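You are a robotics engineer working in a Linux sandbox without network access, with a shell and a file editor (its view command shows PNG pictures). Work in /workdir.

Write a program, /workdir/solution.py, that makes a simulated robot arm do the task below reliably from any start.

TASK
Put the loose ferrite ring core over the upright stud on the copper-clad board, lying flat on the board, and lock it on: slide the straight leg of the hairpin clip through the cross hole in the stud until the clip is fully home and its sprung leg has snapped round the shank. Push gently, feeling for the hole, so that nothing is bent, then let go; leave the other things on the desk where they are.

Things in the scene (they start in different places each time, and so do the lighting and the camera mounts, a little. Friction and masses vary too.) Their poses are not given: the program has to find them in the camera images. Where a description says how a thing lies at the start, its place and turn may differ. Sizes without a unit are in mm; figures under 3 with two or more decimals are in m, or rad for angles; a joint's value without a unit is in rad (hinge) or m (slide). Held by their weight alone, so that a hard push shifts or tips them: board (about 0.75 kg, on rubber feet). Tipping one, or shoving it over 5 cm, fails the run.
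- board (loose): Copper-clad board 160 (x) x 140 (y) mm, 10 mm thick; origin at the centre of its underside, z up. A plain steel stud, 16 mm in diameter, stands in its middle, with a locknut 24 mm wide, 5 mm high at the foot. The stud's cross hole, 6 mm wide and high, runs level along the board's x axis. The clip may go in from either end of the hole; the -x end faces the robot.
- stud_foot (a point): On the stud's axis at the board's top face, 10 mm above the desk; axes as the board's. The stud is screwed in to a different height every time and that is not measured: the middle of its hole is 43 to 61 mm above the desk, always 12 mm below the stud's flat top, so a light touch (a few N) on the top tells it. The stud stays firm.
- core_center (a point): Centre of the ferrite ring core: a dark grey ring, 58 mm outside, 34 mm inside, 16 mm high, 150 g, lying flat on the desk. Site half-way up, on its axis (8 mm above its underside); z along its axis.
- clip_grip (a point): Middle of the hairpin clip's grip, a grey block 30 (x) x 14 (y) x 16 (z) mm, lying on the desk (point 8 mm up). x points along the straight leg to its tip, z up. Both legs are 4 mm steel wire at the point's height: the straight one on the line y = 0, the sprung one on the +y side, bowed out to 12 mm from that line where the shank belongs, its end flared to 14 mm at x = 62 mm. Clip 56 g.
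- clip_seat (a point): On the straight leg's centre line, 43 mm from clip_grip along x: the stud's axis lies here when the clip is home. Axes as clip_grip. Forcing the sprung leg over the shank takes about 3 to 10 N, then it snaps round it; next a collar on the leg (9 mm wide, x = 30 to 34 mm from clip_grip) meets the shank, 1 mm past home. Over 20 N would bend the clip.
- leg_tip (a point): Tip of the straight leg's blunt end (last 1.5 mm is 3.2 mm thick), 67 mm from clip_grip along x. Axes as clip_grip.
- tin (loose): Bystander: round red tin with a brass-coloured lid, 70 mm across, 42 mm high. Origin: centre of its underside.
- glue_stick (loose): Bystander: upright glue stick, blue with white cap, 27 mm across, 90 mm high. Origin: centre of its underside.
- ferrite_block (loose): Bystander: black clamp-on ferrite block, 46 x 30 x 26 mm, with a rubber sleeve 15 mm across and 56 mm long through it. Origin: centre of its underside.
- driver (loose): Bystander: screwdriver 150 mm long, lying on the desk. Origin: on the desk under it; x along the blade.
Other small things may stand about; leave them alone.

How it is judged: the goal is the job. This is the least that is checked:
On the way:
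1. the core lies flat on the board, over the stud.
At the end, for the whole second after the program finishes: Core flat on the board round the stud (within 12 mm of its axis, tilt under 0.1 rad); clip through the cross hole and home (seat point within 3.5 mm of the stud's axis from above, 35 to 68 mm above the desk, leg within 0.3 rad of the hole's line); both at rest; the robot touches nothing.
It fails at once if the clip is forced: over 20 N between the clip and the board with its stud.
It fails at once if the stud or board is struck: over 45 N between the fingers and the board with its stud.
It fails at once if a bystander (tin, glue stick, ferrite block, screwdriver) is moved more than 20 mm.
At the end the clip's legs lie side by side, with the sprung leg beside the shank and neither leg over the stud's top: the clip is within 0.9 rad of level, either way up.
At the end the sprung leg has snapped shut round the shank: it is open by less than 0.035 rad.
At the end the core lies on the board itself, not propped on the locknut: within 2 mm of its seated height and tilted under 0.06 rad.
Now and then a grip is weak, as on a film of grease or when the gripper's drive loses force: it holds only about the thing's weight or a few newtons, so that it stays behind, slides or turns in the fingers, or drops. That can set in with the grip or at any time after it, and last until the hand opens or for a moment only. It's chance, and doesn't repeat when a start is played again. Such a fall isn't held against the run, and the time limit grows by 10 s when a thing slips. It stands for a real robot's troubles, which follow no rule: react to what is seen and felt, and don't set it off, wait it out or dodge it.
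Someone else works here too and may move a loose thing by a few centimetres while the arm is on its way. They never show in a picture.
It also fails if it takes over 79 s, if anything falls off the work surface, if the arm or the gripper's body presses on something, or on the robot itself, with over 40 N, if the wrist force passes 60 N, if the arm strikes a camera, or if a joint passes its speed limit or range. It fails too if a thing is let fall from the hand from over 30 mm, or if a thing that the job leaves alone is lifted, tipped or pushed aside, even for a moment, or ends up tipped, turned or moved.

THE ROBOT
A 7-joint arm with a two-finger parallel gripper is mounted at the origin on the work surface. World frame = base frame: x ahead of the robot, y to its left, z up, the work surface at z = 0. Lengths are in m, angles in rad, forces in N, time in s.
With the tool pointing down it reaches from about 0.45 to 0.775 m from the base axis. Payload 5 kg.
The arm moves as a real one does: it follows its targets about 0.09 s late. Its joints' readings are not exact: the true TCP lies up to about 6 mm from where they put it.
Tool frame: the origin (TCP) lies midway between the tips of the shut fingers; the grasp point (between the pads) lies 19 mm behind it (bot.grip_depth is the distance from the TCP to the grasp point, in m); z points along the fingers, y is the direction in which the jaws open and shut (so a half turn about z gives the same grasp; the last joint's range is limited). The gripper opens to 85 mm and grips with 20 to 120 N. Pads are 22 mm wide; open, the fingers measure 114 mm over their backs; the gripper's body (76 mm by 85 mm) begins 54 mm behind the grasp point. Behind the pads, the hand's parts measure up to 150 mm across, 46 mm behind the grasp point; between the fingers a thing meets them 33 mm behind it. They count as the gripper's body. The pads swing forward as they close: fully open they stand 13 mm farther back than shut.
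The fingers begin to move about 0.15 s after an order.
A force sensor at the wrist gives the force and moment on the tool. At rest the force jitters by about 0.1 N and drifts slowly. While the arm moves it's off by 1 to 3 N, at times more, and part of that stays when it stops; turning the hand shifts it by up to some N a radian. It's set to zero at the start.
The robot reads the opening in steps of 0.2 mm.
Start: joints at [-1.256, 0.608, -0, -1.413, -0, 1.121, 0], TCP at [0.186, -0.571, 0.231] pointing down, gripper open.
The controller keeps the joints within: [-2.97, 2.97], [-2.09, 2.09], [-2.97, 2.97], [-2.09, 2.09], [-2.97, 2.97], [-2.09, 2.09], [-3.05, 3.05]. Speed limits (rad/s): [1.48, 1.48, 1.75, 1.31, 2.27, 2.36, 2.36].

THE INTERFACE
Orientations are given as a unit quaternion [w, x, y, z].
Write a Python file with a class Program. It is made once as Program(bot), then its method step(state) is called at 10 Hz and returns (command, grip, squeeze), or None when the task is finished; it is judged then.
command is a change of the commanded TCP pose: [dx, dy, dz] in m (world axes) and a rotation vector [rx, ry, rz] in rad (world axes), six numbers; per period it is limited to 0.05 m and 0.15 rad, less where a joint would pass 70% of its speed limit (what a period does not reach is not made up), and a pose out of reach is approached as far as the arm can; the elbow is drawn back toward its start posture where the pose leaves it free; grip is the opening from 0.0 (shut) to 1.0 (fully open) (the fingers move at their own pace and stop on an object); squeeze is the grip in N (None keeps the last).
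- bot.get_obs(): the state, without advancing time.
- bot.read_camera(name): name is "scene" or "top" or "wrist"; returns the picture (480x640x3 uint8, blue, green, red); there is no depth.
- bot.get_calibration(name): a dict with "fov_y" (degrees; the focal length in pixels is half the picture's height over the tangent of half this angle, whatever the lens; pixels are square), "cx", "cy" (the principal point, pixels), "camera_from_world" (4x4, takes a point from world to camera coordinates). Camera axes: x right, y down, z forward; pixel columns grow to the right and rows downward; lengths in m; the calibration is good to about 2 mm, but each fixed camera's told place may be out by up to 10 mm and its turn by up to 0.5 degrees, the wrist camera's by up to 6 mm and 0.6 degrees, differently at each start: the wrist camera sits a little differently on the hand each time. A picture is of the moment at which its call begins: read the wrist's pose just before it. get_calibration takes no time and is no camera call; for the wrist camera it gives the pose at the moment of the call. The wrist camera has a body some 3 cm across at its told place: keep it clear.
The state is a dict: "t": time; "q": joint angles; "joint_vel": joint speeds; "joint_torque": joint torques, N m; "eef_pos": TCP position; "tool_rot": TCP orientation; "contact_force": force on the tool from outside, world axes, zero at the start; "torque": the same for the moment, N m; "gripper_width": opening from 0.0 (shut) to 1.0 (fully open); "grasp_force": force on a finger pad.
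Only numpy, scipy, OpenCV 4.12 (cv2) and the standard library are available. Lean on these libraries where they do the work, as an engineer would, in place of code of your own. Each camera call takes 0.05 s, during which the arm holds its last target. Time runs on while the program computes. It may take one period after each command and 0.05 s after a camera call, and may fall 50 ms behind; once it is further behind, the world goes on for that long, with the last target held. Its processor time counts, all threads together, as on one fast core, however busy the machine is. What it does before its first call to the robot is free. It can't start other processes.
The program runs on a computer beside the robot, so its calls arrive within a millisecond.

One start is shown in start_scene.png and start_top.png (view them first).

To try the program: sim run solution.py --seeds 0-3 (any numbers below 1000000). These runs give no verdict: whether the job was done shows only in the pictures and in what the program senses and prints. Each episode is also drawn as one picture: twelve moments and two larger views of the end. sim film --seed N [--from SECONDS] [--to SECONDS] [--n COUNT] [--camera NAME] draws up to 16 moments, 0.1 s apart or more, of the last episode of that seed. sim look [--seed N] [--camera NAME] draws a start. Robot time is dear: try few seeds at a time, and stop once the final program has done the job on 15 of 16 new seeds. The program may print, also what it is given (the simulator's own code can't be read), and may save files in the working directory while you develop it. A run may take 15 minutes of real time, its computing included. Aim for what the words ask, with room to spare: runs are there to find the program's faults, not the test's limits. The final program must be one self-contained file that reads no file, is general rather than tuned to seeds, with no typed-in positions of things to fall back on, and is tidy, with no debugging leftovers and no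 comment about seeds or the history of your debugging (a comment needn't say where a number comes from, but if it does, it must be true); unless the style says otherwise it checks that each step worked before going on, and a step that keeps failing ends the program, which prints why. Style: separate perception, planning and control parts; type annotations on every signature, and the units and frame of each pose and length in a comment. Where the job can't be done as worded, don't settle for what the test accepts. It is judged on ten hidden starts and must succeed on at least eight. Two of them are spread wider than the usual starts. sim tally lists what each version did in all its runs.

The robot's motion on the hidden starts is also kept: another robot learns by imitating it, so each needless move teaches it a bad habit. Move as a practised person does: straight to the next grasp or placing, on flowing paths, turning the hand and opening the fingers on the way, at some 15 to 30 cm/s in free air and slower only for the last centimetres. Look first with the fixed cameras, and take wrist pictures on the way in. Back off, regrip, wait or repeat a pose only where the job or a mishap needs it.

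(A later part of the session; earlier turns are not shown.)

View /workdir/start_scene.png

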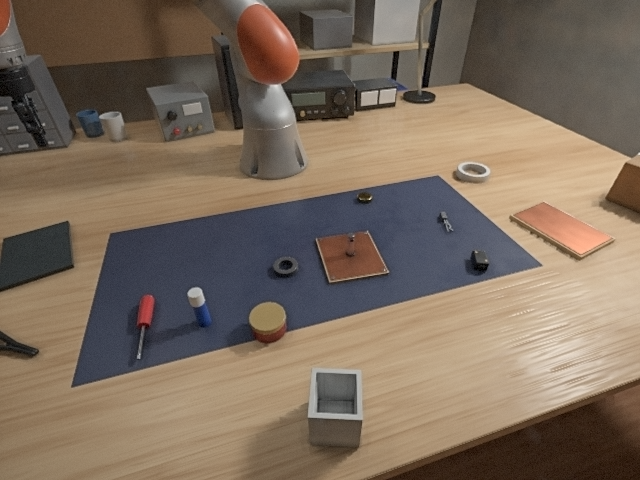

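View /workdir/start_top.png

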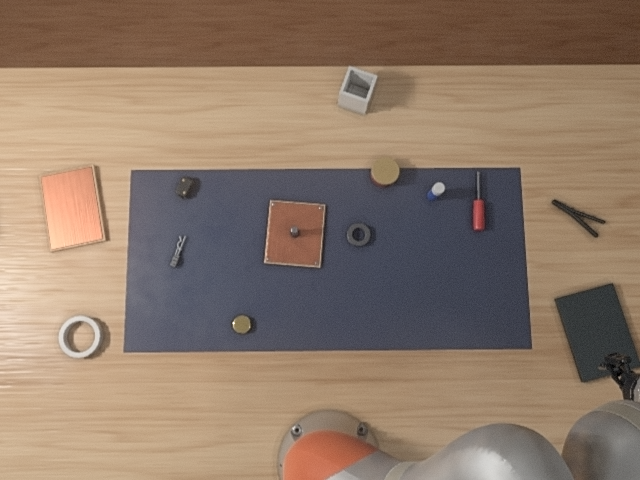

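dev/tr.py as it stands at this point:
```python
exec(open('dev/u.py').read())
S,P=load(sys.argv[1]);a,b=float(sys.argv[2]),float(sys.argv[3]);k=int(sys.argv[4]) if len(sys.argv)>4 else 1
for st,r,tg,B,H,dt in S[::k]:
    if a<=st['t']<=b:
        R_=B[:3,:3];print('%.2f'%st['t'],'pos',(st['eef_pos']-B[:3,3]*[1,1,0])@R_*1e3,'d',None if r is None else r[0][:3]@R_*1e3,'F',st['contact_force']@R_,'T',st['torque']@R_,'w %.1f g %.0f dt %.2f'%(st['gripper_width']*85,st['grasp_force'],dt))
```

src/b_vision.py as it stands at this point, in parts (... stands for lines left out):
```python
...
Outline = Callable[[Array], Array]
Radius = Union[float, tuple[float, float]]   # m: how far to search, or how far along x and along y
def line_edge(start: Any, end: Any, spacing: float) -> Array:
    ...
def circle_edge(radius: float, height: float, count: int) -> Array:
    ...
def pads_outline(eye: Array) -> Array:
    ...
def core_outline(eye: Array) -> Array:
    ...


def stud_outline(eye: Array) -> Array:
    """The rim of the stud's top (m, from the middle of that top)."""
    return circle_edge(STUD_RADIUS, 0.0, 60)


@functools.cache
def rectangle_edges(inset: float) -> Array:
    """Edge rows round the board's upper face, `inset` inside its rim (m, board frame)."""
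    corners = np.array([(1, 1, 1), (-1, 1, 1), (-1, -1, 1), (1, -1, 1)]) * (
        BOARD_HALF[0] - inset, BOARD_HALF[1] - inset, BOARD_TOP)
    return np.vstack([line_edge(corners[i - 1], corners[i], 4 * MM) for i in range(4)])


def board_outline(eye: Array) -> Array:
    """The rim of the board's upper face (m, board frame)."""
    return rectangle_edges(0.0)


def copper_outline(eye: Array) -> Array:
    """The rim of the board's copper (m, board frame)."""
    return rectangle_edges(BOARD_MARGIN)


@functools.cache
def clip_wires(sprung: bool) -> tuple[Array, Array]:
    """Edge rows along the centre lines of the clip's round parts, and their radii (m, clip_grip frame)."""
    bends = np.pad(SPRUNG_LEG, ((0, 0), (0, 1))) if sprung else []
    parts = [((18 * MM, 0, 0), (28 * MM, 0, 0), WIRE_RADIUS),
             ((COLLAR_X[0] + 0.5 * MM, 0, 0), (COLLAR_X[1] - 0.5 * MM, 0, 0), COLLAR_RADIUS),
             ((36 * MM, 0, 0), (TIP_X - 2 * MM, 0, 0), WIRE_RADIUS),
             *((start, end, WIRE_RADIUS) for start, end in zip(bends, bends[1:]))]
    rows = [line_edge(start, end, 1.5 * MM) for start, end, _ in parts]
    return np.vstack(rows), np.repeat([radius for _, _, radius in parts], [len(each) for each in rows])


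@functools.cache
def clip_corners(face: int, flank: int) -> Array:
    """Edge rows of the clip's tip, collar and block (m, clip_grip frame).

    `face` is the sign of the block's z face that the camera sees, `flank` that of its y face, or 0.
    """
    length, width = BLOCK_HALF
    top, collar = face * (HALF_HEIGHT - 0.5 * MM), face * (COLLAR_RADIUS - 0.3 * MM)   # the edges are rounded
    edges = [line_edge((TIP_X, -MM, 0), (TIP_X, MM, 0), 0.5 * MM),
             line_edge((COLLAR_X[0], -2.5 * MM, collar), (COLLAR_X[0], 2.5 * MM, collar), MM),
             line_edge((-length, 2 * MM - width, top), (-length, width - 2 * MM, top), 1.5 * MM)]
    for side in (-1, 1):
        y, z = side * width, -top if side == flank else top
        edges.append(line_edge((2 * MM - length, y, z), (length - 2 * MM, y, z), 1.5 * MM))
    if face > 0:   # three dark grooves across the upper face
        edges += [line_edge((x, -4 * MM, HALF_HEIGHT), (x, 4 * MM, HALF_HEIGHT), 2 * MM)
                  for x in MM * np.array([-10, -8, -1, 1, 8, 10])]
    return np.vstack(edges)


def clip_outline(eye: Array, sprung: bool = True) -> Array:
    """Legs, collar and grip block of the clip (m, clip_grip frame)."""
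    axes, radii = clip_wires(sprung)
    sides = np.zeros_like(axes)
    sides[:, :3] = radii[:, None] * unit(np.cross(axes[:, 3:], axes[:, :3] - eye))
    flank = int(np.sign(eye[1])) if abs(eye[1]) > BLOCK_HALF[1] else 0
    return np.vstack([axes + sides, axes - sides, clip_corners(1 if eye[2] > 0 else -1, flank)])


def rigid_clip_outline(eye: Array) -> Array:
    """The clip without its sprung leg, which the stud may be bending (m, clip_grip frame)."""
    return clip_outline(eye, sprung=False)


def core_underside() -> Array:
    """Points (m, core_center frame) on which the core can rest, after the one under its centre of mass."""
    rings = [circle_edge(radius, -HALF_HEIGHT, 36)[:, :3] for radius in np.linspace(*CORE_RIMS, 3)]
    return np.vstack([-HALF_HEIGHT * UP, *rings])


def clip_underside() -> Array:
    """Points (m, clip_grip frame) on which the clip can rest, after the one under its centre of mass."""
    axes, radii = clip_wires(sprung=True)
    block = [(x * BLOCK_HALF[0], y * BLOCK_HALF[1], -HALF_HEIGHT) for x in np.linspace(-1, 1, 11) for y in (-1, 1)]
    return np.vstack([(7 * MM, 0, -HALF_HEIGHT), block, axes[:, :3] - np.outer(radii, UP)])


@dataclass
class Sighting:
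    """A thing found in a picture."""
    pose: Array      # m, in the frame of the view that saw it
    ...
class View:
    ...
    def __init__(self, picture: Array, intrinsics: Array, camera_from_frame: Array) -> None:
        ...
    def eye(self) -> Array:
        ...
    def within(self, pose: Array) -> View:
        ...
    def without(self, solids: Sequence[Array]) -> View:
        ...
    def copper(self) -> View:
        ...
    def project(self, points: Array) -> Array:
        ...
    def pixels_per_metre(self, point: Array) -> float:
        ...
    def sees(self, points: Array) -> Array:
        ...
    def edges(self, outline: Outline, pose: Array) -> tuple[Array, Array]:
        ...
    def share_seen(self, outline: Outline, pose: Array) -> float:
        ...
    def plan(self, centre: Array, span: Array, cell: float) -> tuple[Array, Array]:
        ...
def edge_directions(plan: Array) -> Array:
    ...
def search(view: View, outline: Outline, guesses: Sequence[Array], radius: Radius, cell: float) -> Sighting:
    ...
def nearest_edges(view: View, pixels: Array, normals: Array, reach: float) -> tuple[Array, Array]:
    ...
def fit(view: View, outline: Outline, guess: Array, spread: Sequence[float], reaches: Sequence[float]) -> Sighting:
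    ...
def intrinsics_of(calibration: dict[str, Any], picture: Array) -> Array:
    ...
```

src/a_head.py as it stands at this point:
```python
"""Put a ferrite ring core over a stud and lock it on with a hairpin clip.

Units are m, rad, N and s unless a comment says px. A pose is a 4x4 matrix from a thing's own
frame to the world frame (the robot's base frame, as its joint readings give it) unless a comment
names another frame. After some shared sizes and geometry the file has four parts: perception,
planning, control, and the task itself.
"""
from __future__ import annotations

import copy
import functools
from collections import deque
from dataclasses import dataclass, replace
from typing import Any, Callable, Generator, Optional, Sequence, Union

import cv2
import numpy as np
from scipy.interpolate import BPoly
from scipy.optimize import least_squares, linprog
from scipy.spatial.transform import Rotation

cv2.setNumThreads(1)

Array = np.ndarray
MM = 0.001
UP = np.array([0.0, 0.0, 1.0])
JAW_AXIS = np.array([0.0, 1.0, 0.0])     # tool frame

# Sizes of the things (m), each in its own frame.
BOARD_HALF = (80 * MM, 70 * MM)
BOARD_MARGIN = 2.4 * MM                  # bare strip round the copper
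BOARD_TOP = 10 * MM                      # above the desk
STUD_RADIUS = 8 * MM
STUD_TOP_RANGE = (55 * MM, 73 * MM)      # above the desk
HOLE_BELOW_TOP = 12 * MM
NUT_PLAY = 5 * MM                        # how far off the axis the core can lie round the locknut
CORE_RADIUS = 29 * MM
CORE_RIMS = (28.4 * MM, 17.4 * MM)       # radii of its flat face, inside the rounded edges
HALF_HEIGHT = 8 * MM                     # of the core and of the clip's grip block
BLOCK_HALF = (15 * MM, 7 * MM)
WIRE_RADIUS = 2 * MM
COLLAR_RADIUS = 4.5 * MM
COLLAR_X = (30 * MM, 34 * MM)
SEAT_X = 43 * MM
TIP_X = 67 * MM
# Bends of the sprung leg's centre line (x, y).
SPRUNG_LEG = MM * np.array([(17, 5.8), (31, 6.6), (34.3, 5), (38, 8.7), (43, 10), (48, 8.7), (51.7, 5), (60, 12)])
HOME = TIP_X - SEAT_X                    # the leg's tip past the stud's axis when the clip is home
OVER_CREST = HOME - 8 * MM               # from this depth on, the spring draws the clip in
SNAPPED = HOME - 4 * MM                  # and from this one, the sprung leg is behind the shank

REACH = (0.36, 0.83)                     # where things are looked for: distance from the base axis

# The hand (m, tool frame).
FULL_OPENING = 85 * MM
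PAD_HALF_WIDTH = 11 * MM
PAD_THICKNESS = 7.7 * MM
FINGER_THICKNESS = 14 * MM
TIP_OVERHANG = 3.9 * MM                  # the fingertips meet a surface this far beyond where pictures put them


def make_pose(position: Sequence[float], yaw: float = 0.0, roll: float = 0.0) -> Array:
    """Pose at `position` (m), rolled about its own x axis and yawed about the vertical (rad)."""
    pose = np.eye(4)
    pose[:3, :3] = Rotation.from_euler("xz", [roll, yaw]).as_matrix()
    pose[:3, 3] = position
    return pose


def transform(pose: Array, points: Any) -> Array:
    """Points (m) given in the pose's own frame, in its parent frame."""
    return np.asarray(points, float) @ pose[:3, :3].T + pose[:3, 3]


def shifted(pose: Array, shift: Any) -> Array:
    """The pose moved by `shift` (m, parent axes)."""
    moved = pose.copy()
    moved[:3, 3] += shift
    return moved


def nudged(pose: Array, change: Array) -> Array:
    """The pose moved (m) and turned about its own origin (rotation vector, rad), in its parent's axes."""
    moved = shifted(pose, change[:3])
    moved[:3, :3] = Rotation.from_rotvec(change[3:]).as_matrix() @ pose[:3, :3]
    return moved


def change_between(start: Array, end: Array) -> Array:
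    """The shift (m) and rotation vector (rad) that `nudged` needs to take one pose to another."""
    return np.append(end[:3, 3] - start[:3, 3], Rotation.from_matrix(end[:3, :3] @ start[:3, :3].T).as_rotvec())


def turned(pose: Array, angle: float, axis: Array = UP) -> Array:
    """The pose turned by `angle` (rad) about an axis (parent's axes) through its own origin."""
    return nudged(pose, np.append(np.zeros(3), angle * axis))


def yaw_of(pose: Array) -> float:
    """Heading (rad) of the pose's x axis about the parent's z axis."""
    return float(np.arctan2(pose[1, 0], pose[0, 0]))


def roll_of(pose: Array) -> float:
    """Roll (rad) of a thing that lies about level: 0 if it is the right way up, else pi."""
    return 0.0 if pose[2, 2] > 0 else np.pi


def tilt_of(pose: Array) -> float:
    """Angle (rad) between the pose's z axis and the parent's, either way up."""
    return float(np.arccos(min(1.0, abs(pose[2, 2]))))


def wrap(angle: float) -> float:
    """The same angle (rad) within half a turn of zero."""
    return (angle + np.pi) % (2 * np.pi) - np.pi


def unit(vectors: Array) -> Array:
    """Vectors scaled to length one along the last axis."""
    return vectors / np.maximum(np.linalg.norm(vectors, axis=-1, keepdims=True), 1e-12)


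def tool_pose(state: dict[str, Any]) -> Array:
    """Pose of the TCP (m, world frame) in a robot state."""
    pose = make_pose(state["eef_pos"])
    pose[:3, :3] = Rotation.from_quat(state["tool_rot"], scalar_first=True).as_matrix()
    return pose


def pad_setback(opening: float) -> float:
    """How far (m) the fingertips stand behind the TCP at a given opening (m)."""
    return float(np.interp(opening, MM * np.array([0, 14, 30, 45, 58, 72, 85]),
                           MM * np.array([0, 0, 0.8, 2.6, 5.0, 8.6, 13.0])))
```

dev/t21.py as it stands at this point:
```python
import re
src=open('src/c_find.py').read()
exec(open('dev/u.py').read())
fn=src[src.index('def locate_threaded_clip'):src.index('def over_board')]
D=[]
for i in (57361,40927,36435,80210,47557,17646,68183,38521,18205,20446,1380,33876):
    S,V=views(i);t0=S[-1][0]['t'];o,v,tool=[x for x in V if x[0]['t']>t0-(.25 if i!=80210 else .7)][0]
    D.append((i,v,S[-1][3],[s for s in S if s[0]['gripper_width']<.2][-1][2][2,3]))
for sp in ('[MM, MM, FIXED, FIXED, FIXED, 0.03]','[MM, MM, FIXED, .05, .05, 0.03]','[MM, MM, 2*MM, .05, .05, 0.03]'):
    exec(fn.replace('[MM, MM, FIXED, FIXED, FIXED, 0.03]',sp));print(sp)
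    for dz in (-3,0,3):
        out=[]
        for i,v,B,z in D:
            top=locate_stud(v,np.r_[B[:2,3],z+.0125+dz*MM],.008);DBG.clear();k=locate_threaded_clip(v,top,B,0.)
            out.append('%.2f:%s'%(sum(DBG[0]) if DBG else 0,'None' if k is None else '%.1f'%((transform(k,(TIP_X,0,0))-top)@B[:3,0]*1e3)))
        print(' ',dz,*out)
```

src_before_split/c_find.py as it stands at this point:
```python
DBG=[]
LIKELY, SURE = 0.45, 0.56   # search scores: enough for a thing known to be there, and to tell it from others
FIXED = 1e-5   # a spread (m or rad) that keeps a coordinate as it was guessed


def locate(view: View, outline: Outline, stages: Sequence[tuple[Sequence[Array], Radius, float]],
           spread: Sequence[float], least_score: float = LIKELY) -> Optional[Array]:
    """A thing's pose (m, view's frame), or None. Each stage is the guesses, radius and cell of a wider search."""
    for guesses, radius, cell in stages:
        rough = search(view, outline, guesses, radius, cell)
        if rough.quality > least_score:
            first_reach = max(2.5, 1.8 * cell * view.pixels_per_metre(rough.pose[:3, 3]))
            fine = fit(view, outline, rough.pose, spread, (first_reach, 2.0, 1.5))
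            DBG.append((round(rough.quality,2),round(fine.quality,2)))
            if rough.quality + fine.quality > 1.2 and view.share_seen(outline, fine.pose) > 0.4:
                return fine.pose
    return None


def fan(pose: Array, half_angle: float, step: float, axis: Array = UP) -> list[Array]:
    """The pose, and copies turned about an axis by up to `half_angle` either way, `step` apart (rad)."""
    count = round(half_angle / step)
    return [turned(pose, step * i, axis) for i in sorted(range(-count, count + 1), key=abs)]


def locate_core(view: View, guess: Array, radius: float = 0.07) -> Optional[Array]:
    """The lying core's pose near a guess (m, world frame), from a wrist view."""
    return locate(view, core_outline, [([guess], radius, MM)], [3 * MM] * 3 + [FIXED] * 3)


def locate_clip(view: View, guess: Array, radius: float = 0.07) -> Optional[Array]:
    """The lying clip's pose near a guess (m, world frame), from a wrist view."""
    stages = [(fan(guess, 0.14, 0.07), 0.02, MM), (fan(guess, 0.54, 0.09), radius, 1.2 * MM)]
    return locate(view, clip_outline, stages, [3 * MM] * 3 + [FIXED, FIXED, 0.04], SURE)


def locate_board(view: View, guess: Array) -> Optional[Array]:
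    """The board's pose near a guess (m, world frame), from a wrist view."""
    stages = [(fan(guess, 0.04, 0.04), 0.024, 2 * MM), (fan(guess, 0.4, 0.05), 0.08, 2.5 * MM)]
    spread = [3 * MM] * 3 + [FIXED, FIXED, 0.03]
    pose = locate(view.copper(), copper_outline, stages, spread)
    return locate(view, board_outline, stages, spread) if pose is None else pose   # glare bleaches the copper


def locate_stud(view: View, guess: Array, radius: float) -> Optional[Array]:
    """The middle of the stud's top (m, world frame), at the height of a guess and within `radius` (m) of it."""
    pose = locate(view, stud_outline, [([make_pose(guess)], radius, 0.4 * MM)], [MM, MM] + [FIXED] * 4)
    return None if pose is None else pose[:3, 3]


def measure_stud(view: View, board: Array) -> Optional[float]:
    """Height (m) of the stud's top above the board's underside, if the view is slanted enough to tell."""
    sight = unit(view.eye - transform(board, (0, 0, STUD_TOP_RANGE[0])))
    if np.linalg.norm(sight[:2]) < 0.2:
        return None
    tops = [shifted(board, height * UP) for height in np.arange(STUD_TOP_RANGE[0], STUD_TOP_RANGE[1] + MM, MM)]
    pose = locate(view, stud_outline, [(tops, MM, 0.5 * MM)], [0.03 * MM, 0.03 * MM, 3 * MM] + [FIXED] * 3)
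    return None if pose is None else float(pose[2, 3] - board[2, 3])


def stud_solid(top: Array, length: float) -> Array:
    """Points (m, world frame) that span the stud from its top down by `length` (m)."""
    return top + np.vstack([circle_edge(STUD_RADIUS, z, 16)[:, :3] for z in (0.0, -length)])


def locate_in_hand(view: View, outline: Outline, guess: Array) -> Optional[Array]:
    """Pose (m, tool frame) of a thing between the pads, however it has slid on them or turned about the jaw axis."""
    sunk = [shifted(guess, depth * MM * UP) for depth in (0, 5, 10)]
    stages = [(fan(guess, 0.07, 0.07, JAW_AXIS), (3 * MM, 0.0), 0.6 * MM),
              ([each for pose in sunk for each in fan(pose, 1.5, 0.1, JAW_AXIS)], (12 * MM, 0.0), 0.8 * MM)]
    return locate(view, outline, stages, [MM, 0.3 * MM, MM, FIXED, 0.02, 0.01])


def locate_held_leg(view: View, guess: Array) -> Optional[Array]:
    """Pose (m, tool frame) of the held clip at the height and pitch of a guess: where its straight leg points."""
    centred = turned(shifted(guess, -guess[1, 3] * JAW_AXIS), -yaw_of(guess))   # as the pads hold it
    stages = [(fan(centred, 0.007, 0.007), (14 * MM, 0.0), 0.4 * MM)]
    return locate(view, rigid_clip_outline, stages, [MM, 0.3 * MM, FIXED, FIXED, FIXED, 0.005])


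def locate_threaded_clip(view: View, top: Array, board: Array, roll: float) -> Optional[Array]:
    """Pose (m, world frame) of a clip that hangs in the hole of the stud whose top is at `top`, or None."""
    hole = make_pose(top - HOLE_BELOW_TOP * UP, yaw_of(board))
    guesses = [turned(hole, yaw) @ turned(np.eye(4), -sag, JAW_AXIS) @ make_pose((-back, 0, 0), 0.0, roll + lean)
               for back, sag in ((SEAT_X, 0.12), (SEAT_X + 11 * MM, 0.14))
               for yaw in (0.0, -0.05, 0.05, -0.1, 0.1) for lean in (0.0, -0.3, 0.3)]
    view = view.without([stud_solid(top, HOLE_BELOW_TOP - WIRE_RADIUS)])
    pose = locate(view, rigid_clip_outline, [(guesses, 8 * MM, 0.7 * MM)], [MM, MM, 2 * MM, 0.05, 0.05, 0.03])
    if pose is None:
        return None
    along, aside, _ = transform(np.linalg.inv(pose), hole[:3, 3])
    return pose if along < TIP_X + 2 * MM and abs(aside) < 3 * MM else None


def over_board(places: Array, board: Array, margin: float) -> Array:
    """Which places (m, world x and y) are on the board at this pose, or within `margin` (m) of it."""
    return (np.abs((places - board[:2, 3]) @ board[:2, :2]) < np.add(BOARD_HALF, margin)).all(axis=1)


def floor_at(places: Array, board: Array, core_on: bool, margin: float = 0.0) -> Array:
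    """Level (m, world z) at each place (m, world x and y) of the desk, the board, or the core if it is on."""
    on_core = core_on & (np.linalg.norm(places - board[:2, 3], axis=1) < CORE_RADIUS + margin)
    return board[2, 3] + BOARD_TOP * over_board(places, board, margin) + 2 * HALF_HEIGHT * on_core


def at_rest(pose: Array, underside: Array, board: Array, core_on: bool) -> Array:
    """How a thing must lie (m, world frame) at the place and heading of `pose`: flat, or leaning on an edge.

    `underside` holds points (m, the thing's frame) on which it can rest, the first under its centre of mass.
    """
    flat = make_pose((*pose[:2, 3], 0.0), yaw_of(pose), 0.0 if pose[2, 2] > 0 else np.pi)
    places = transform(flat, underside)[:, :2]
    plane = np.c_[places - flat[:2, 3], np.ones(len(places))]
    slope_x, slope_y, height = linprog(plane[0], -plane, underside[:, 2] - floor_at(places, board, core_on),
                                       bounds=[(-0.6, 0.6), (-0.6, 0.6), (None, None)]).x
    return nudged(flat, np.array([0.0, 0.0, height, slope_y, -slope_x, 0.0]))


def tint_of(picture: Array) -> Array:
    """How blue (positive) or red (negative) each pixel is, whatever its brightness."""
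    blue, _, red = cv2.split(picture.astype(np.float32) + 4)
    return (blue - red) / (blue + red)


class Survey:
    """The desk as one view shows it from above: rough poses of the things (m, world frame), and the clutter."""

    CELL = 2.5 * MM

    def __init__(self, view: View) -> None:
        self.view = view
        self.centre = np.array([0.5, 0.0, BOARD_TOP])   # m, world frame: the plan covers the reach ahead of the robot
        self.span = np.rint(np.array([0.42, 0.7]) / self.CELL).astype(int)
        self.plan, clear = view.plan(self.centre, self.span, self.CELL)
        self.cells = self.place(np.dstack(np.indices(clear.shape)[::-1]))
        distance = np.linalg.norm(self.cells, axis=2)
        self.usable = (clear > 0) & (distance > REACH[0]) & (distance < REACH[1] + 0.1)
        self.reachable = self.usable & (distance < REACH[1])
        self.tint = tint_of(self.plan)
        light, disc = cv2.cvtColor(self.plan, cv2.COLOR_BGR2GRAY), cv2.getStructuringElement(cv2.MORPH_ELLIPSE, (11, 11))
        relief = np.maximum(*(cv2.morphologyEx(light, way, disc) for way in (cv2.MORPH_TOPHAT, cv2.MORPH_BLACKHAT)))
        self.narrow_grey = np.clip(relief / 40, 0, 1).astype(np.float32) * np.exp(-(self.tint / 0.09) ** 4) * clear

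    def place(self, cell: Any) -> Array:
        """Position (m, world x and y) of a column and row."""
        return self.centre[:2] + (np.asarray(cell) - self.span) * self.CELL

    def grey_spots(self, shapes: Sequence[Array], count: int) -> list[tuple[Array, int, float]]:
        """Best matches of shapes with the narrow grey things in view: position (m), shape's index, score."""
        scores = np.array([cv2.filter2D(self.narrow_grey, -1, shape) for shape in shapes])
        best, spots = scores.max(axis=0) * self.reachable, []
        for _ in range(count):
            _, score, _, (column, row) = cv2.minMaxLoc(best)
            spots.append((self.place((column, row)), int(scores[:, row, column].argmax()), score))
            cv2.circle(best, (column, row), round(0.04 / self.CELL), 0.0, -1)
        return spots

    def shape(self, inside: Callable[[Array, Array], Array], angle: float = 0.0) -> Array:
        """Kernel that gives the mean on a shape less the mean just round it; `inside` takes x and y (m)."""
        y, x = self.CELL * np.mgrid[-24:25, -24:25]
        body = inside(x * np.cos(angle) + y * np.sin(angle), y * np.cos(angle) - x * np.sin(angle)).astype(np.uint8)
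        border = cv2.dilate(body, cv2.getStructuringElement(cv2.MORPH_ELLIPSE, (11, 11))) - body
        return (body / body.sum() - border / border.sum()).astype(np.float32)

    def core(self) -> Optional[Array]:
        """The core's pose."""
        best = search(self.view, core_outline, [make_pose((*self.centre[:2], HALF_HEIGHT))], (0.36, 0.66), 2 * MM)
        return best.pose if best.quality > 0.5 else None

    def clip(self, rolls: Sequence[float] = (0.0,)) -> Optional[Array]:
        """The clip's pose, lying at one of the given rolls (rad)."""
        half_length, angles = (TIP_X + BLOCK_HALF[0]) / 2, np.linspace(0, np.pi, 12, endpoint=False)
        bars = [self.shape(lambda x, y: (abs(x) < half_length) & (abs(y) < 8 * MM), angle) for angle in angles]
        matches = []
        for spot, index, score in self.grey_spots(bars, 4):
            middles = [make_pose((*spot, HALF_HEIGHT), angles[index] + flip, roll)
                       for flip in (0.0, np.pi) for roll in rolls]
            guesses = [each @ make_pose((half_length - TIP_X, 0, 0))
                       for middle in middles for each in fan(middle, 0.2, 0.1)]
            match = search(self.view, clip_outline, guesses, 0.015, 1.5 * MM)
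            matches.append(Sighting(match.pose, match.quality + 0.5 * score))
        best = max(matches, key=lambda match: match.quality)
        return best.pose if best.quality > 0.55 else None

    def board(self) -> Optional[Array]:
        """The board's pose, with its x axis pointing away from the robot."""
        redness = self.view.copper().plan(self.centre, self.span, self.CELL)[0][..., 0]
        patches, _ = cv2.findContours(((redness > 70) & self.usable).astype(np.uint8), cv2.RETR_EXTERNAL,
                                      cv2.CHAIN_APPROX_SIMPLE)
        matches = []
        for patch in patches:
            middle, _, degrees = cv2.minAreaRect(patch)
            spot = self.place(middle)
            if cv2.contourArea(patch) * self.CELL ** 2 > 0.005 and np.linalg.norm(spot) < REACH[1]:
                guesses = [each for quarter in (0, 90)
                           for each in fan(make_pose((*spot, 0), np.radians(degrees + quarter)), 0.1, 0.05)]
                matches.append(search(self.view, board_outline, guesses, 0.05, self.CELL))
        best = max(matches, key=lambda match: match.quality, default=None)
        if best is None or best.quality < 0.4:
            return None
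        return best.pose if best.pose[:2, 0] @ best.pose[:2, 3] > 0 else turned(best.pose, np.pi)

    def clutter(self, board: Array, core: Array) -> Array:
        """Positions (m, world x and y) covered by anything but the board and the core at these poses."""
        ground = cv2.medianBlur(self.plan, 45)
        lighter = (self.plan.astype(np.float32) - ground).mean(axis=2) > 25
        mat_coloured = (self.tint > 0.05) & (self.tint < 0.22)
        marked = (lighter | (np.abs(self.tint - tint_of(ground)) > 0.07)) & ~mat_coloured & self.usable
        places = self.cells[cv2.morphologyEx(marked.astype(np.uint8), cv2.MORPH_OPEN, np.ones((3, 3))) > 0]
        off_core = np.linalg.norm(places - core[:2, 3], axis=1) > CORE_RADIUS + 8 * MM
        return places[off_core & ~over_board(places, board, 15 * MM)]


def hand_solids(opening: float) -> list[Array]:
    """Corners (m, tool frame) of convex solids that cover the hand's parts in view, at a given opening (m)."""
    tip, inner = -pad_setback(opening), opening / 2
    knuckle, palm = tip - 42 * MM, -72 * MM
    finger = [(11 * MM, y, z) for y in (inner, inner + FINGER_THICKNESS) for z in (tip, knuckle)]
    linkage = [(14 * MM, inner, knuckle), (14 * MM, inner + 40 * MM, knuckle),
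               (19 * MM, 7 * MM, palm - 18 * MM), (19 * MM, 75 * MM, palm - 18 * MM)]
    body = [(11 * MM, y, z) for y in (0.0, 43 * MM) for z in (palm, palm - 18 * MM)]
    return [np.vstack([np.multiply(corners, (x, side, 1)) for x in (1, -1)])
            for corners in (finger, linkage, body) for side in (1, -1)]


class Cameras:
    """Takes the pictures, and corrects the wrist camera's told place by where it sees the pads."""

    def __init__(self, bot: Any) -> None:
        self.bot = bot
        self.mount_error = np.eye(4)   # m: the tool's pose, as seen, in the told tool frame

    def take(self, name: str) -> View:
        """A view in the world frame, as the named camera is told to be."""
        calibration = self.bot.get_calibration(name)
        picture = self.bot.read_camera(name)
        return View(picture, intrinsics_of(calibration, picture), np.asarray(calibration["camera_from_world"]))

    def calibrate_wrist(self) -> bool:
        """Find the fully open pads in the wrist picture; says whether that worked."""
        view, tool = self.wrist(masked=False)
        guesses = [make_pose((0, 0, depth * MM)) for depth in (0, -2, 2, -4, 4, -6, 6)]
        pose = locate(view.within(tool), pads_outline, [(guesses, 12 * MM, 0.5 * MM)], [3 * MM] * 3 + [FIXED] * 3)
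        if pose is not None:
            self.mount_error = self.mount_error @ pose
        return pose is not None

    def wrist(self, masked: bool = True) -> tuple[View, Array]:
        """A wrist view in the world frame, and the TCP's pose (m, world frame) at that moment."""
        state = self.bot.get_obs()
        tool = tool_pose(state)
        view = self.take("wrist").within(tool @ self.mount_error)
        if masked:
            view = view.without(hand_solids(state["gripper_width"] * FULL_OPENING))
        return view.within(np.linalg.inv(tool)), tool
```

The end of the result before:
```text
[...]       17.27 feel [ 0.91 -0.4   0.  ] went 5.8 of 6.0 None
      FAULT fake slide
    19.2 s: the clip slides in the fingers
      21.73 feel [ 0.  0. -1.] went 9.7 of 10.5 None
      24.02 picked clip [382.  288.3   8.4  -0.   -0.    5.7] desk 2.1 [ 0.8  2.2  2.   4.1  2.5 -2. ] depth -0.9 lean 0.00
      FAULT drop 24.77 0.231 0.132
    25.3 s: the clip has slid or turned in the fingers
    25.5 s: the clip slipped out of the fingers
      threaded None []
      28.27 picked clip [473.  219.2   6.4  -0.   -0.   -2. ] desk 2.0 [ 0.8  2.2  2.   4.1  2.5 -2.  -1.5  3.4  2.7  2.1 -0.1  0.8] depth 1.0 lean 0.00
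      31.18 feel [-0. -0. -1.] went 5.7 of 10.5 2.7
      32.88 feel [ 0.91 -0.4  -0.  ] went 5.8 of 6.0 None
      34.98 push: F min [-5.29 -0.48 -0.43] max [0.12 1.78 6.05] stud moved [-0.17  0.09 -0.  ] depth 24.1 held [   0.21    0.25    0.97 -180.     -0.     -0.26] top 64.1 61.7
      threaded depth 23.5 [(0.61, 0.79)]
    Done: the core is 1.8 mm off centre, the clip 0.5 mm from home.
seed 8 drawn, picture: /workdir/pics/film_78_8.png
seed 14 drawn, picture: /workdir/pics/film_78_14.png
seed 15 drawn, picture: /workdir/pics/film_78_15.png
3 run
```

```bash
cd /workdir && python3 dev/tr.py 47557 18.2 23.0 1 | cut -c1-140; python3 dev/t18.py 17646 68183 47557 | cut -c1-250; python3 - <<'E'
exec(open('dev/u.py').read())
ims=[]
for i,a,b in ((47557,19.7,22.9),(17646,20.3,23)):
    S,P=load(i)
    for n,o,c,im in P:
        if n=='wrist' and a<o['t']<b:
            x=cv2.resize(im[110:360,250:430],None,fx=2.2,fy=2.2,interpolation=cv2.INTER_CUBIC);cv2.putText(x,'%d %.2f'%(i,o['t']),(5,20),0,.7,(0,255,0),2);ims.append(x)
sheet(ims,5)
E
```

View /workdir/pics/a.png

```text
18.34 pos [-49.65   3.18  56.32] d [ 1.7   0.06 -0.02] F [0.58 2.12 4.17] T [ 0.4  -0.2   0.07] w 11.8 g 69 dt 0.00
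18.44 pos [-48.04   3.21  56.37] d [1.7  0.   0.01] F [0.08 1.17 4.64] T [ 0.28 -0.    0.07] w 11.8 g 69 dt 0.00
18.54 pos [-46.37   3.22  56.36] d [-1.   -0.55  0.81] F [0.64 1.   5.32] T [ 0.19 -0.13  0.04] w 11.8 g 69 dt 0.00
18.64 pos [-45.52   3.01  56.62] d [-1.   -0.55  0.81] F [2.11 2.03 2.52] T [ 0.37 -0.32  0.08] w 11.8 g 69 dt 0.00
18.74 pos [-46.23   2.61  57.31] d [-1.2  0.   0. ] F [ 3.51  2.89 -1.07] T [ 0.52 -0.56  0.09] w 11.8 g 68 dt 0.00
18.84 pos [-47.24   2.32  57.86] d [-3.43  0.   -0.  ] F [ 2.79  3.93 -0.57] T [ 0.74 -0.41  0.14] w 11.8 g 68 dt 0.00
18.94 pos [-49.19   2.31  57.9 ] d [-5.13 -0.    0.  ] F [ 4.04  2.84 -0.84] T [ 0.47 -0.6   0.07] w 11.8 g 68 dt 0.00
19.04 pos [-52.78   2.1   57.96] d [-6.05 -0.   -0.  ] F [ 4.9  -0.1  -0.64] T [ 0.03 -0.8  -0.02] w 11.8 g 68 dt 0.00
19.14 pos [-58.06   2.06  57.96] d [-6.05  0.   -0.  ] F [ 4.36 -0.06 -0.67] T [ 0.01 -0.78 -0.02] w 11.8 g 68 dt 0.00
19.24 pos [-64.05   2.05  57.95] d [-5.13  0.    0.  ] F [ 4.72  0.89 -0.74] T [-0.   -0.73 -0.04] w 11.8 g 68 dt 0.00
19.34 pos [-69.83   2.05  57.94] d [-3.43 -0.   -0.  ] F [ 4.8  -0.06 -0.71] T [ 0.01 -0.68 -0.03] w 11.8 g 68 dt 0.00
19.44 pos [-74.51   2.05  57.94] d [-1.2  0.   0. ] F [ 4.21  0.66 -0.76] T [-0.   -0.66 -0.03] w 11.8 g 68 dt 0.00
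19.54 pos [-77.39   2.05  57.94] d [0. 0. 0.] F [ 4.64  0.   -1.14] T [ 0.01 -0.63 -0.03] w 11.8 g 68 dt 0.03
19.69 pos [-78.46   2.06  57.95] d [0. 0. 0.] F [ 4.36  0.66 -1.16] T [ 0.01 -0.67 -0.02] w 11.8 g 68 dt 0.00
19.79 pos [-78.64   2.08  57.92] d [-0.    0.    7.53] F [0.89 0.32 0.03] T [ 0.01  0.   -0.02] w 17.8 g 0 dt 0.00
19.89 pos [-78.96   2.07  60.25] d [-0.    0.   15.06] F [ 0.45  0.65 -0.23] T [ 0.01  0.   -0.02] w 32.4 g 0 dt 0.00
19.99 pos [-78.98   2.07  69.52] d [-0.    0.    7.53] F [ 0.94  0.84 -1.55] T [ 0.   -0.   -0.01] w 34.1 g 0 dt 0.00
20.09 pos [-78.68   2.05  81.58] d [0. 0. 0.] F [1.44 0.54 1.91] T [-0.    0.01  0.  ] w 34.1 g 0 dt 0.00
20.19 pos [-50.9    2.82  87.36] d [ 0.   -0.    3.85] F [ 1.32 -0.14  1.05] T [ 0.   -0.   -0.02] w 34.1 g 0 dt 0.19
20.39 pos [-50.61   2.93  89.04] d [ 0.54 -0.35 10.59] F [ 2.53 -0.68 -0.57] T [-0.01 -0.06 -0.  ] w 34.1 g 0 dt 0.00
20.49 pos [-51.06   2.8   94.72] d [ 3.4  -1.96 -1.41] F [-0.67  1.4  -0.68] T [-0.    0.14 -0.  ] w 34.1 g 0 dt 0.09
20.64 pos [-49.25   1.85 101.77] d [  0.14   0.03 -13.77] F [1.25 0.61 0.62] T [-0.    0.15 -0.02] w 34.1 g 0 dt 0.00
20.74 pos [-47.13   0.64  96.64] d [  0.07   0.01 -13.88] F [0.63 0.2  1.29] T [-0.    0.17 -0.01] w 34.1 g 0 dt 0.00
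20.84 pos [-46.94   0.5   83.94] d [  0.07   0.01 -11.74] F [1.18 0.09 0.2 ] T [-0.01  0.23 -0.01] w 34.1 g 0 dt 0.00
20.94 pos [-46.91   0.54  70.81] d [ 0.   -0.   -7.25] F [ 1.63  0.17 -0.14] T [ 0.01  0.23 -0.01] w 34.1 g 0 dt 0.00
21.04 pos [-46.97   0.56  60.34] d [ 0.   -0.   -2.18] F [ 0.08  0.49 -0.77] T [-0.    0.25 -0.01] w 34.1 g 0 dt 0.00
21.14 pos [-47.03   0.57  54.34] d [0. 0. 0.] F [ 1.12 -0.27 -0.68] T [-0.01  0.25 -0.02] w 34.1 g 0 dt 0.00
21.24 pos [-46.99   0.59  52.38] d [0. 0. 0.] F [ 1.14  0.01 -0.16] T [-0.01  0.24 -0.01] w 34.1 g 0 dt 0.00
21.34 pos [-46.92   0.59  52.2 ] d [0. 0. 0.] F [0.87 0.22 0.03] T [ 0.    0.24 -0.01] w 28.2 g 0 dt 0.00
21.44 pos [-46.9    0.59  52.2 ] d [0. 0. 0.] F [0.77 0.77 0.81] T [0.36 0.19 0.13] w 13.5 g 11 dt 0.00
21.54 pos [-46.87   0.65  52.23] d [-0.28  0.05  0.82] F [0.64 1.27 1.44] T [0.25 0.21 0.11] w 11.4 g 72 dt 0.00
21.64 pos [-47.09   0.63  52.42] d [-0.68  0.13  1.98] F [0.45 1.89 2.22] T [ 0.34 -0.04  0.15] w 11.4 g 72 dt 0.00
21.74 pos [-47.44   0.73  53.32] d [-0.68  0.13  1.98] F [-0.05  2.88  7.03] T [ 0.61 -0.31  0.23] w 11.4 g 72 dt 0.00
21.84 pos [-47.67   0.98  55.25] d [-0.28  0.05  0.82] F [-1.25  4.91 13.48] T [ 0.93 -0.3   0.27] w 11.4 g 73 dt 0.00
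21.94 pos [-47.71   1.17  57.32] d [-2. -0.  0.] F [-0.54  4.48 18.31] T [ 1.01 -0.43  0.24] w 11.4 g 74 dt 0.00
22.04 pos [-48.19   1.25  58.17] d [-1.15  0.   -0.  ] F [ 5.87  4.72 18.18] T [ 1.01 -1.76  0.2 ] w 11.4 g 74 dt 0.00
22.14 pos [-49.61   1.15  58.36] d [-3.27 -0.    0.  ] F [ 7.47  4.38 16.83] T [ 0.98 -2.26  0.19] w 11.4 g 74 dt 0.00
22.24 pos [-51.49   1.17  58.4 ] d [-4.89 -0.    0.  ] F [ 6.05  5.43 16.61] T [ 1.16 -1.81  0.24] w 11.4 g 73 dt 0.00
22.34 pos [-55.64   1.16  58.26] d [-5.77 -0.   -0.  ] F [ 3.65  3.54 14.65] T [ 0.79 -1.34  0.17] w 11.4 g 73 dt 0.00
22.44 pos [-60.69   1.01  58.22] d [-5.77  0.    0.  ] F [ 4.01  0.86 13.4 ] T [ 0.11 -1.24  0.  ] w 11.4 g 73 dt 0.00
22.54 pos [-66.41   0.89  58.19] d [-4.89 -0.    0.  ] F [ 3.14  0.66 11.1 ] T [ 0.   -1.18 -0.02] w 11.4 g 73 dt 0.00
22.64 pos [-71.99   0.87  58.14] d [-3.27  0.    0.  ] F [ 3.31 -0.33  9.65] T [ 0.01 -1.06 -0.01] w 11.4 g 73 dt 0.00
22.74 pos [-77.06   0.9   57.89] d [-1.15 -0.   -0.  ] F [ 0.71 -0.38 -0.99] T [ 0.    0.03 -0.01] w 11.4 g 71 dt 0.00
22.84 pos [-79.9    0.93  57.81] d [-0.  0.  6.] F [ 0.6  -0.28 -0.64] T [-0.01  0.03 -0.02] w 11.4 g 71 dt 0.03
22.99 pos [-81.06   0.94  59.71] d [-0.  0. 12.] F [ 1.18  0.41 -1.87] T [ 0.01  0.01 -0.02] w 11.4 g 71 dt 0.00
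17646 lying 0.004 | t0.00 open 0.016 roll -5.0 pitch -10.2 seat [-1.3  1.6] | t0.10 open 0.016 roll -6.5 pitch -10.5 seat [-1.9  1.3]
68183 lying -0.004 lying -0.004 lying 0.000 lying -0.004 | t0.00 open -0.020 roll -16.2 pitch -8.4 seat [-1.5  1.2] | t0.10 open -0.008 roll -16.9 pitch -8.4 seat [-2.5  1.1]
47557 lying 0.008 lying 0.008 lying 0.016 | t0.00 open -0.008 roll -15.9 pitch -12.1 seat [0.9 1.3] | t0.10 open -0.008 roll -16.4 pitch -12.0 seat [-0.3  1. ]
```

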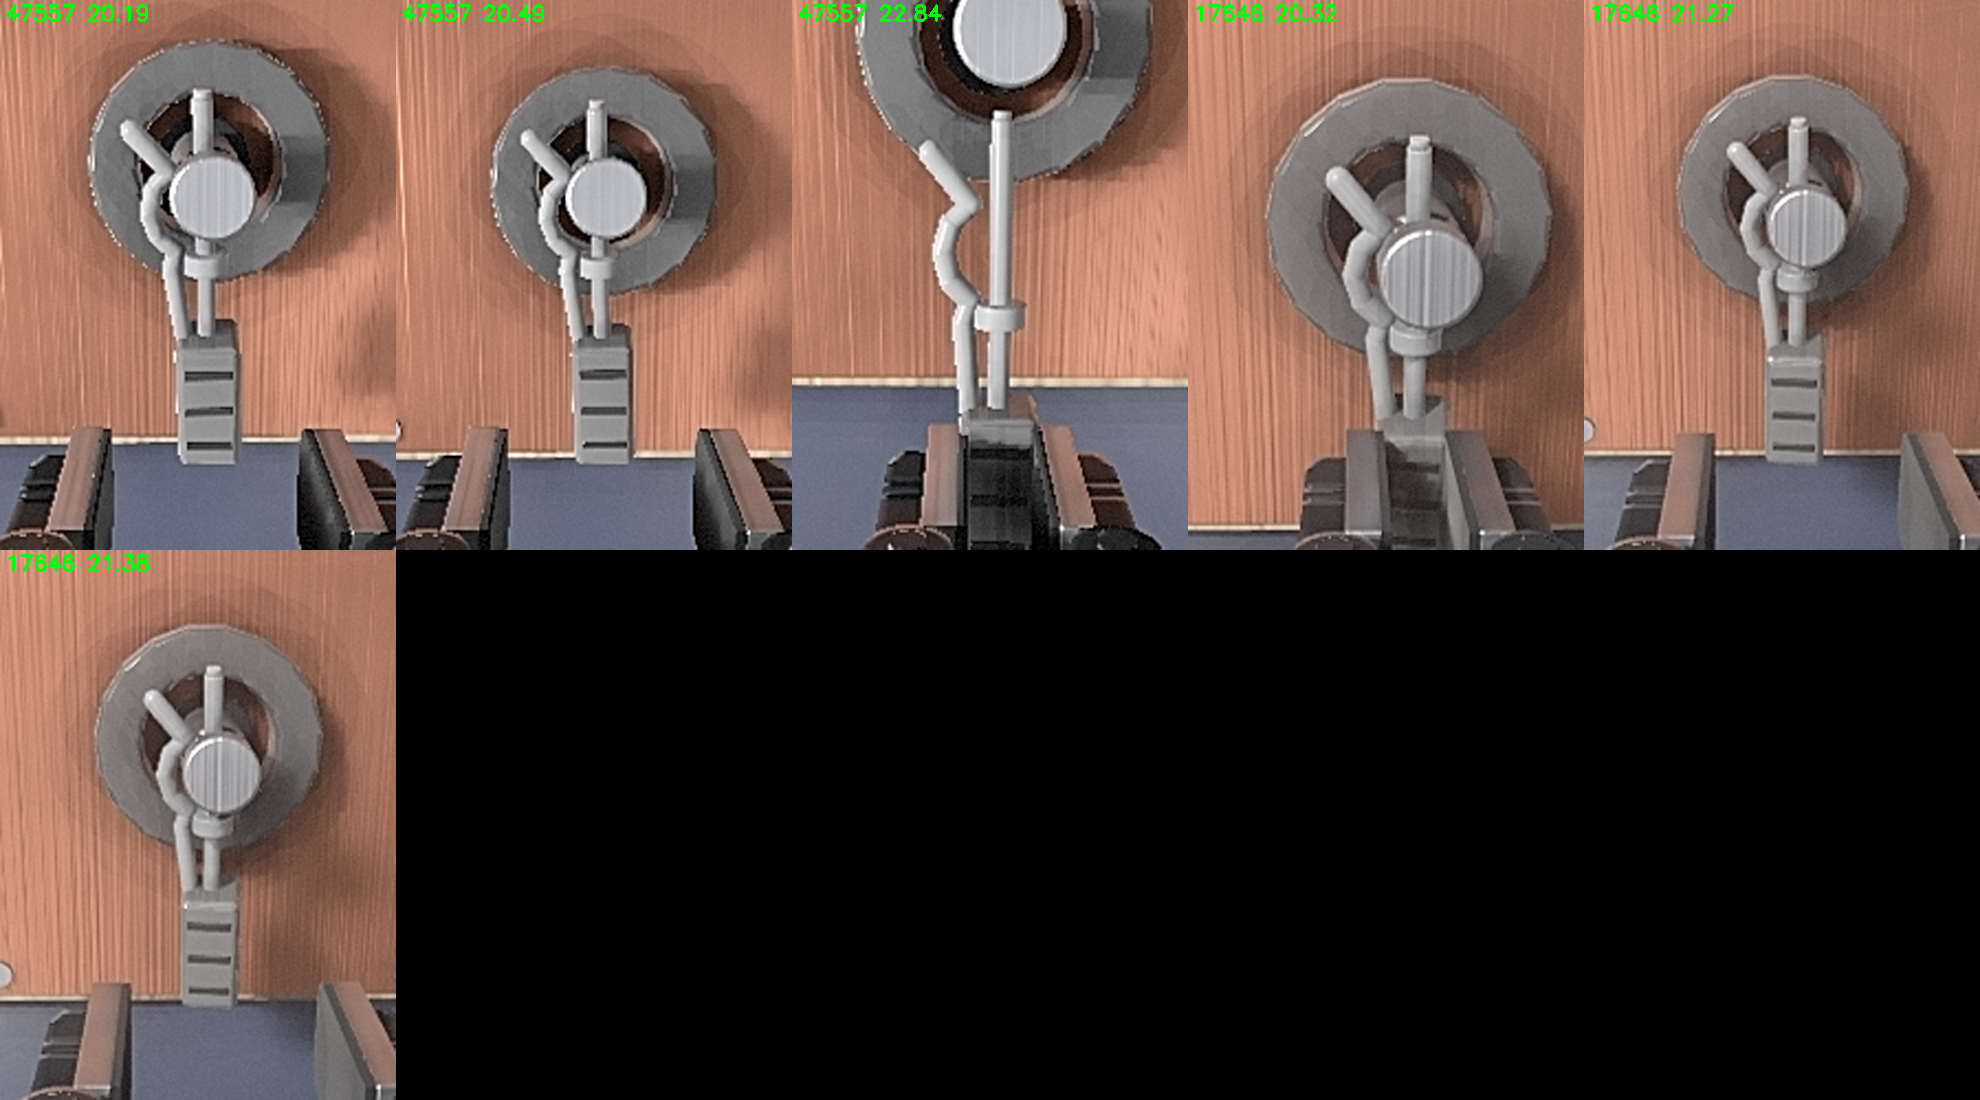

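```bash
cd /workdir && cp data/run_47557.pkl data/run_87557.pkl && cp data/run_17646.pkl data/run_77646.pkl && python3 - <<'E'
exec(open('dev/ed.py').read())
s=open('src/b_vision.py').read()
a=s.index('@functools.cache\ndef clip_wires');b=s.index('@functools.cache\ndef clip_corners')
s=s[:a]+'''@functools.cache
def leg_wires(sprung: bool) -> tuple[Array, Array]:
    """Edge rows along the centre line of the sprung or the straight leg, and its radii (m, clip_grip frame)."""
    bends = np.pad(SPRUNG_LEG, ((0, 0), (0, 1)))
    parts = [(start, end, WIRE_RADIUS) for start, end in zip(bends, bends[1:])] if sprung else [
        ((18 * MM, 0, 0), (28 * MM, 0, 0), WIRE_RADIUS),
        ((COLLAR_X[0] + 0.5 * MM, 0, 0), (COLLAR_X[1] - 0.5 * MM, 0, 0), COLLAR_RADIUS),
        ((36 * MM, 0, 0), (TIP_X - 2 * MM, 0, 0), WIRE_RADIUS)]
    rows = [line_edge(start, end, 1.5 * MM) for start, end, _ in parts]
    return np.vstack(rows), np.repeat([radius for _, _, radius in parts], [len(each) for each in rows])


def leg_outline(eye: Array, sprung: bool) -> Array:
    """Both sides of the sprung or the straight leg (m, clip_grip frame)."""
    axes, radii = leg_wires(sprung)
    sides = np.zeros_like(axes)
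    sides[:, :3] = radii[:, None] * unit(np.cross(axes[:, 3:], axes[:, :3] - eye))
    return np.vstack([axes + sides, axes - sides])


'''+s[b:]
a=s.index('def clip_outline');b=s.index('def core_underside')
s=s[:a]+'''def rigid_clip_outline(eye: Array) -> Array:
    """The clip without its sprung leg, which the stud may be bending (m, clip_grip frame)."""
    flank = int(np.sign(eye[1])) if abs(eye[1]) > BLOCK_HALF[1] else 0
    return np.vstack([leg_outline(eye, sprung=False), clip_corners(1 if eye[2] > 0 else -1, flank)])


def clip_outline(eye: Array) -> Array:
    """Legs, collar and grip block of the clip (m, clip_grip frame)."""
    return np.vstack([rigid_clip_outline(eye), leg_outline(eye, sprung=True)])


def spring_outline(eye: Array) -> Array:
    """The sprung leg (m, clip_grip axes, from the leg's root)."""
    return leg_outline(eye + SPRING_ROOT, sprung=True) - np.pad(SPRING_ROOT, (0, 3))


'''+s[b:]
s=s.replace('''    axes, radii = clip_wires(sprung=True)
    block =''','''    legs = [axes[:, :3] - np.outer(radii, UP) for axes, radii in (leg_wires(False), leg_wires(True))]
    block =''').replace('block, axes[:, :3] - np.outer(radii, UP)])','block, *legs])')
open('src/b_vision.py','w').write(s)
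sub('src/a_head.py',('HOME = TIP_X','SPRING_ROOT = MM * np.array([15, 5.8, 0])   # where the sprung leg leaves the block\nHOME = TIP_X'),
("# from this depth on, the spring draws the clip in","# from this depth on, the spring resists pulling the clip out"))
sub('src/c_find.py',('def over_board(','''def measure_spring(view: View, clip: Array) -> float:
    """How far (rad) the sprung leg of a clip at this pose (m, world frame) stands open."""
    view, shut = view.within(clip), make_pose(SPRING_ROOT)
    rough = search(view, spring_outline, [turned(shut, angle) for angle in np.arange(0, 0.13, 0.02)], 0.0, 0.4 * MM)
    return yaw_of(fit(view, spring_outline, rough.pose, [FIXED] * 5 + [0.03], (2.5, 1.5)).pose)


def over_board('''))
E
cat > dev/t22.py <<'E'
exec(open('dev/u.py').read())
D=[]
for i in (57361,40927,36435,80210,47557,68183,38521,18205,20446,1380,33876,93318,77646,87557):
    S,V=views(i);t0=S[-1][0]['t'];o,v,tool=[x for x in V if x[0]['t']>{80210:t0-.7,87557:20.1}.get(i,t0-.25)][0]
    st=[s for s in S if s[0]['gripper_width']<.2 and s[0]['t']<o['t']][-1]
    D.append((i,v,[s for s in S if s[0]['t']>=o['t']-.01][0][3],st[2][2,3]))
for dz in (-3,0,3):
    out=[]
    for i,v,B,z in D:
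        top=locate_stud(v,np.r_[B[:2,3],z+.0125+dz*MM],.008);k=locate_threaded_clip(v,top,B,0.)
        out.append('None' if k is None else '%.1f/%.3f'%((transform(k,(TIP_X,0,0))-top)@B[:3,0]*1e3,measure_spring(v.without([stud_solid(top,.01)]),k)))
    print(' ',dz,*out)
E
python3 dev/t22.py
```

```text
  -3 23.4/-0.002 23.4/0.002 25.0/-0.002 23.5/0.000 24.3/-0.007 22.2/0.103 23.5/-0.006 23.7/-0.003 22.5/0.111 23.4/-0.002 21.4/-0.004 23.8/0.004 22.2/0.021 None
  0 23.1/-0.003 22.8/0.003 25.8/0.016 22.9/0.019 23.6/-0.007 23.0/0.004 23.2/-0.005 24.5/-0.004 23.3/-0.003 24.8/0.005 23.6/-0.005 23.2/0.005 21.7/0.021 19.3/0.043
  3 22.5/-0.002 24.1/0.029 24.7/0.014 22.4/0.011 23.6/-0.008 23.3/0.000 21.6/-0.005 23.9/-0.005 23.0/-0.004 24.0/0.008 22.9/0.007 23.6/0.086 21.2/0.021 18.6/0.044
```

```bash
cd /workdir && python3 - <<'E'
exec(open('dev/ed.py').read())
s=open('src/c_find.py').read()
a=s.index("    view, shut = view.within(clip)");b=s.index('def over_board(')
s=s[:a]+'''    ajar = make_pose(SPRING_ROOT, 0.02)
    return yaw_of(fit(view.within(clip), spring_outline, ajar, [FIXED] * 5 + [0.03], (5.0, 2.5, 1.5)).pose)


'''+s[b:]
open('src/c_find.py','w').write(s)
E
python3 dev/t22.py
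```

```text
  -3 23.4/-0.002 23.4/0.002 25.0/-0.001 23.5/0.001 24.3/-0.007 22.2/-0.014 23.5/-0.006 23.7/-0.004 22.5/0.022 23.4/-0.004 21.4/-0.001 23.8/0.005 22.2/0.021 None
  0 23.1/-0.002 22.8/0.003 25.8/0.017 22.9/0.019 23.6/-0.007 23.0/0.004 23.2/-0.007 24.5/-0.005 23.3/-0.002 24.8/0.004 23.6/-0.005 23.2/0.005 21.7/0.021 19.3/0.044
  3 22.5/-0.003 24.1/0.029 24.7/0.014 22.4/0.011 23.6/-0.008 23.3/0.001 21.6/-0.005 23.9/-0.005 23.0/-0.004 24.0/0.009 22.9/0.007 23.6/-0.036 21.2/0.021 18.6/0.044
```

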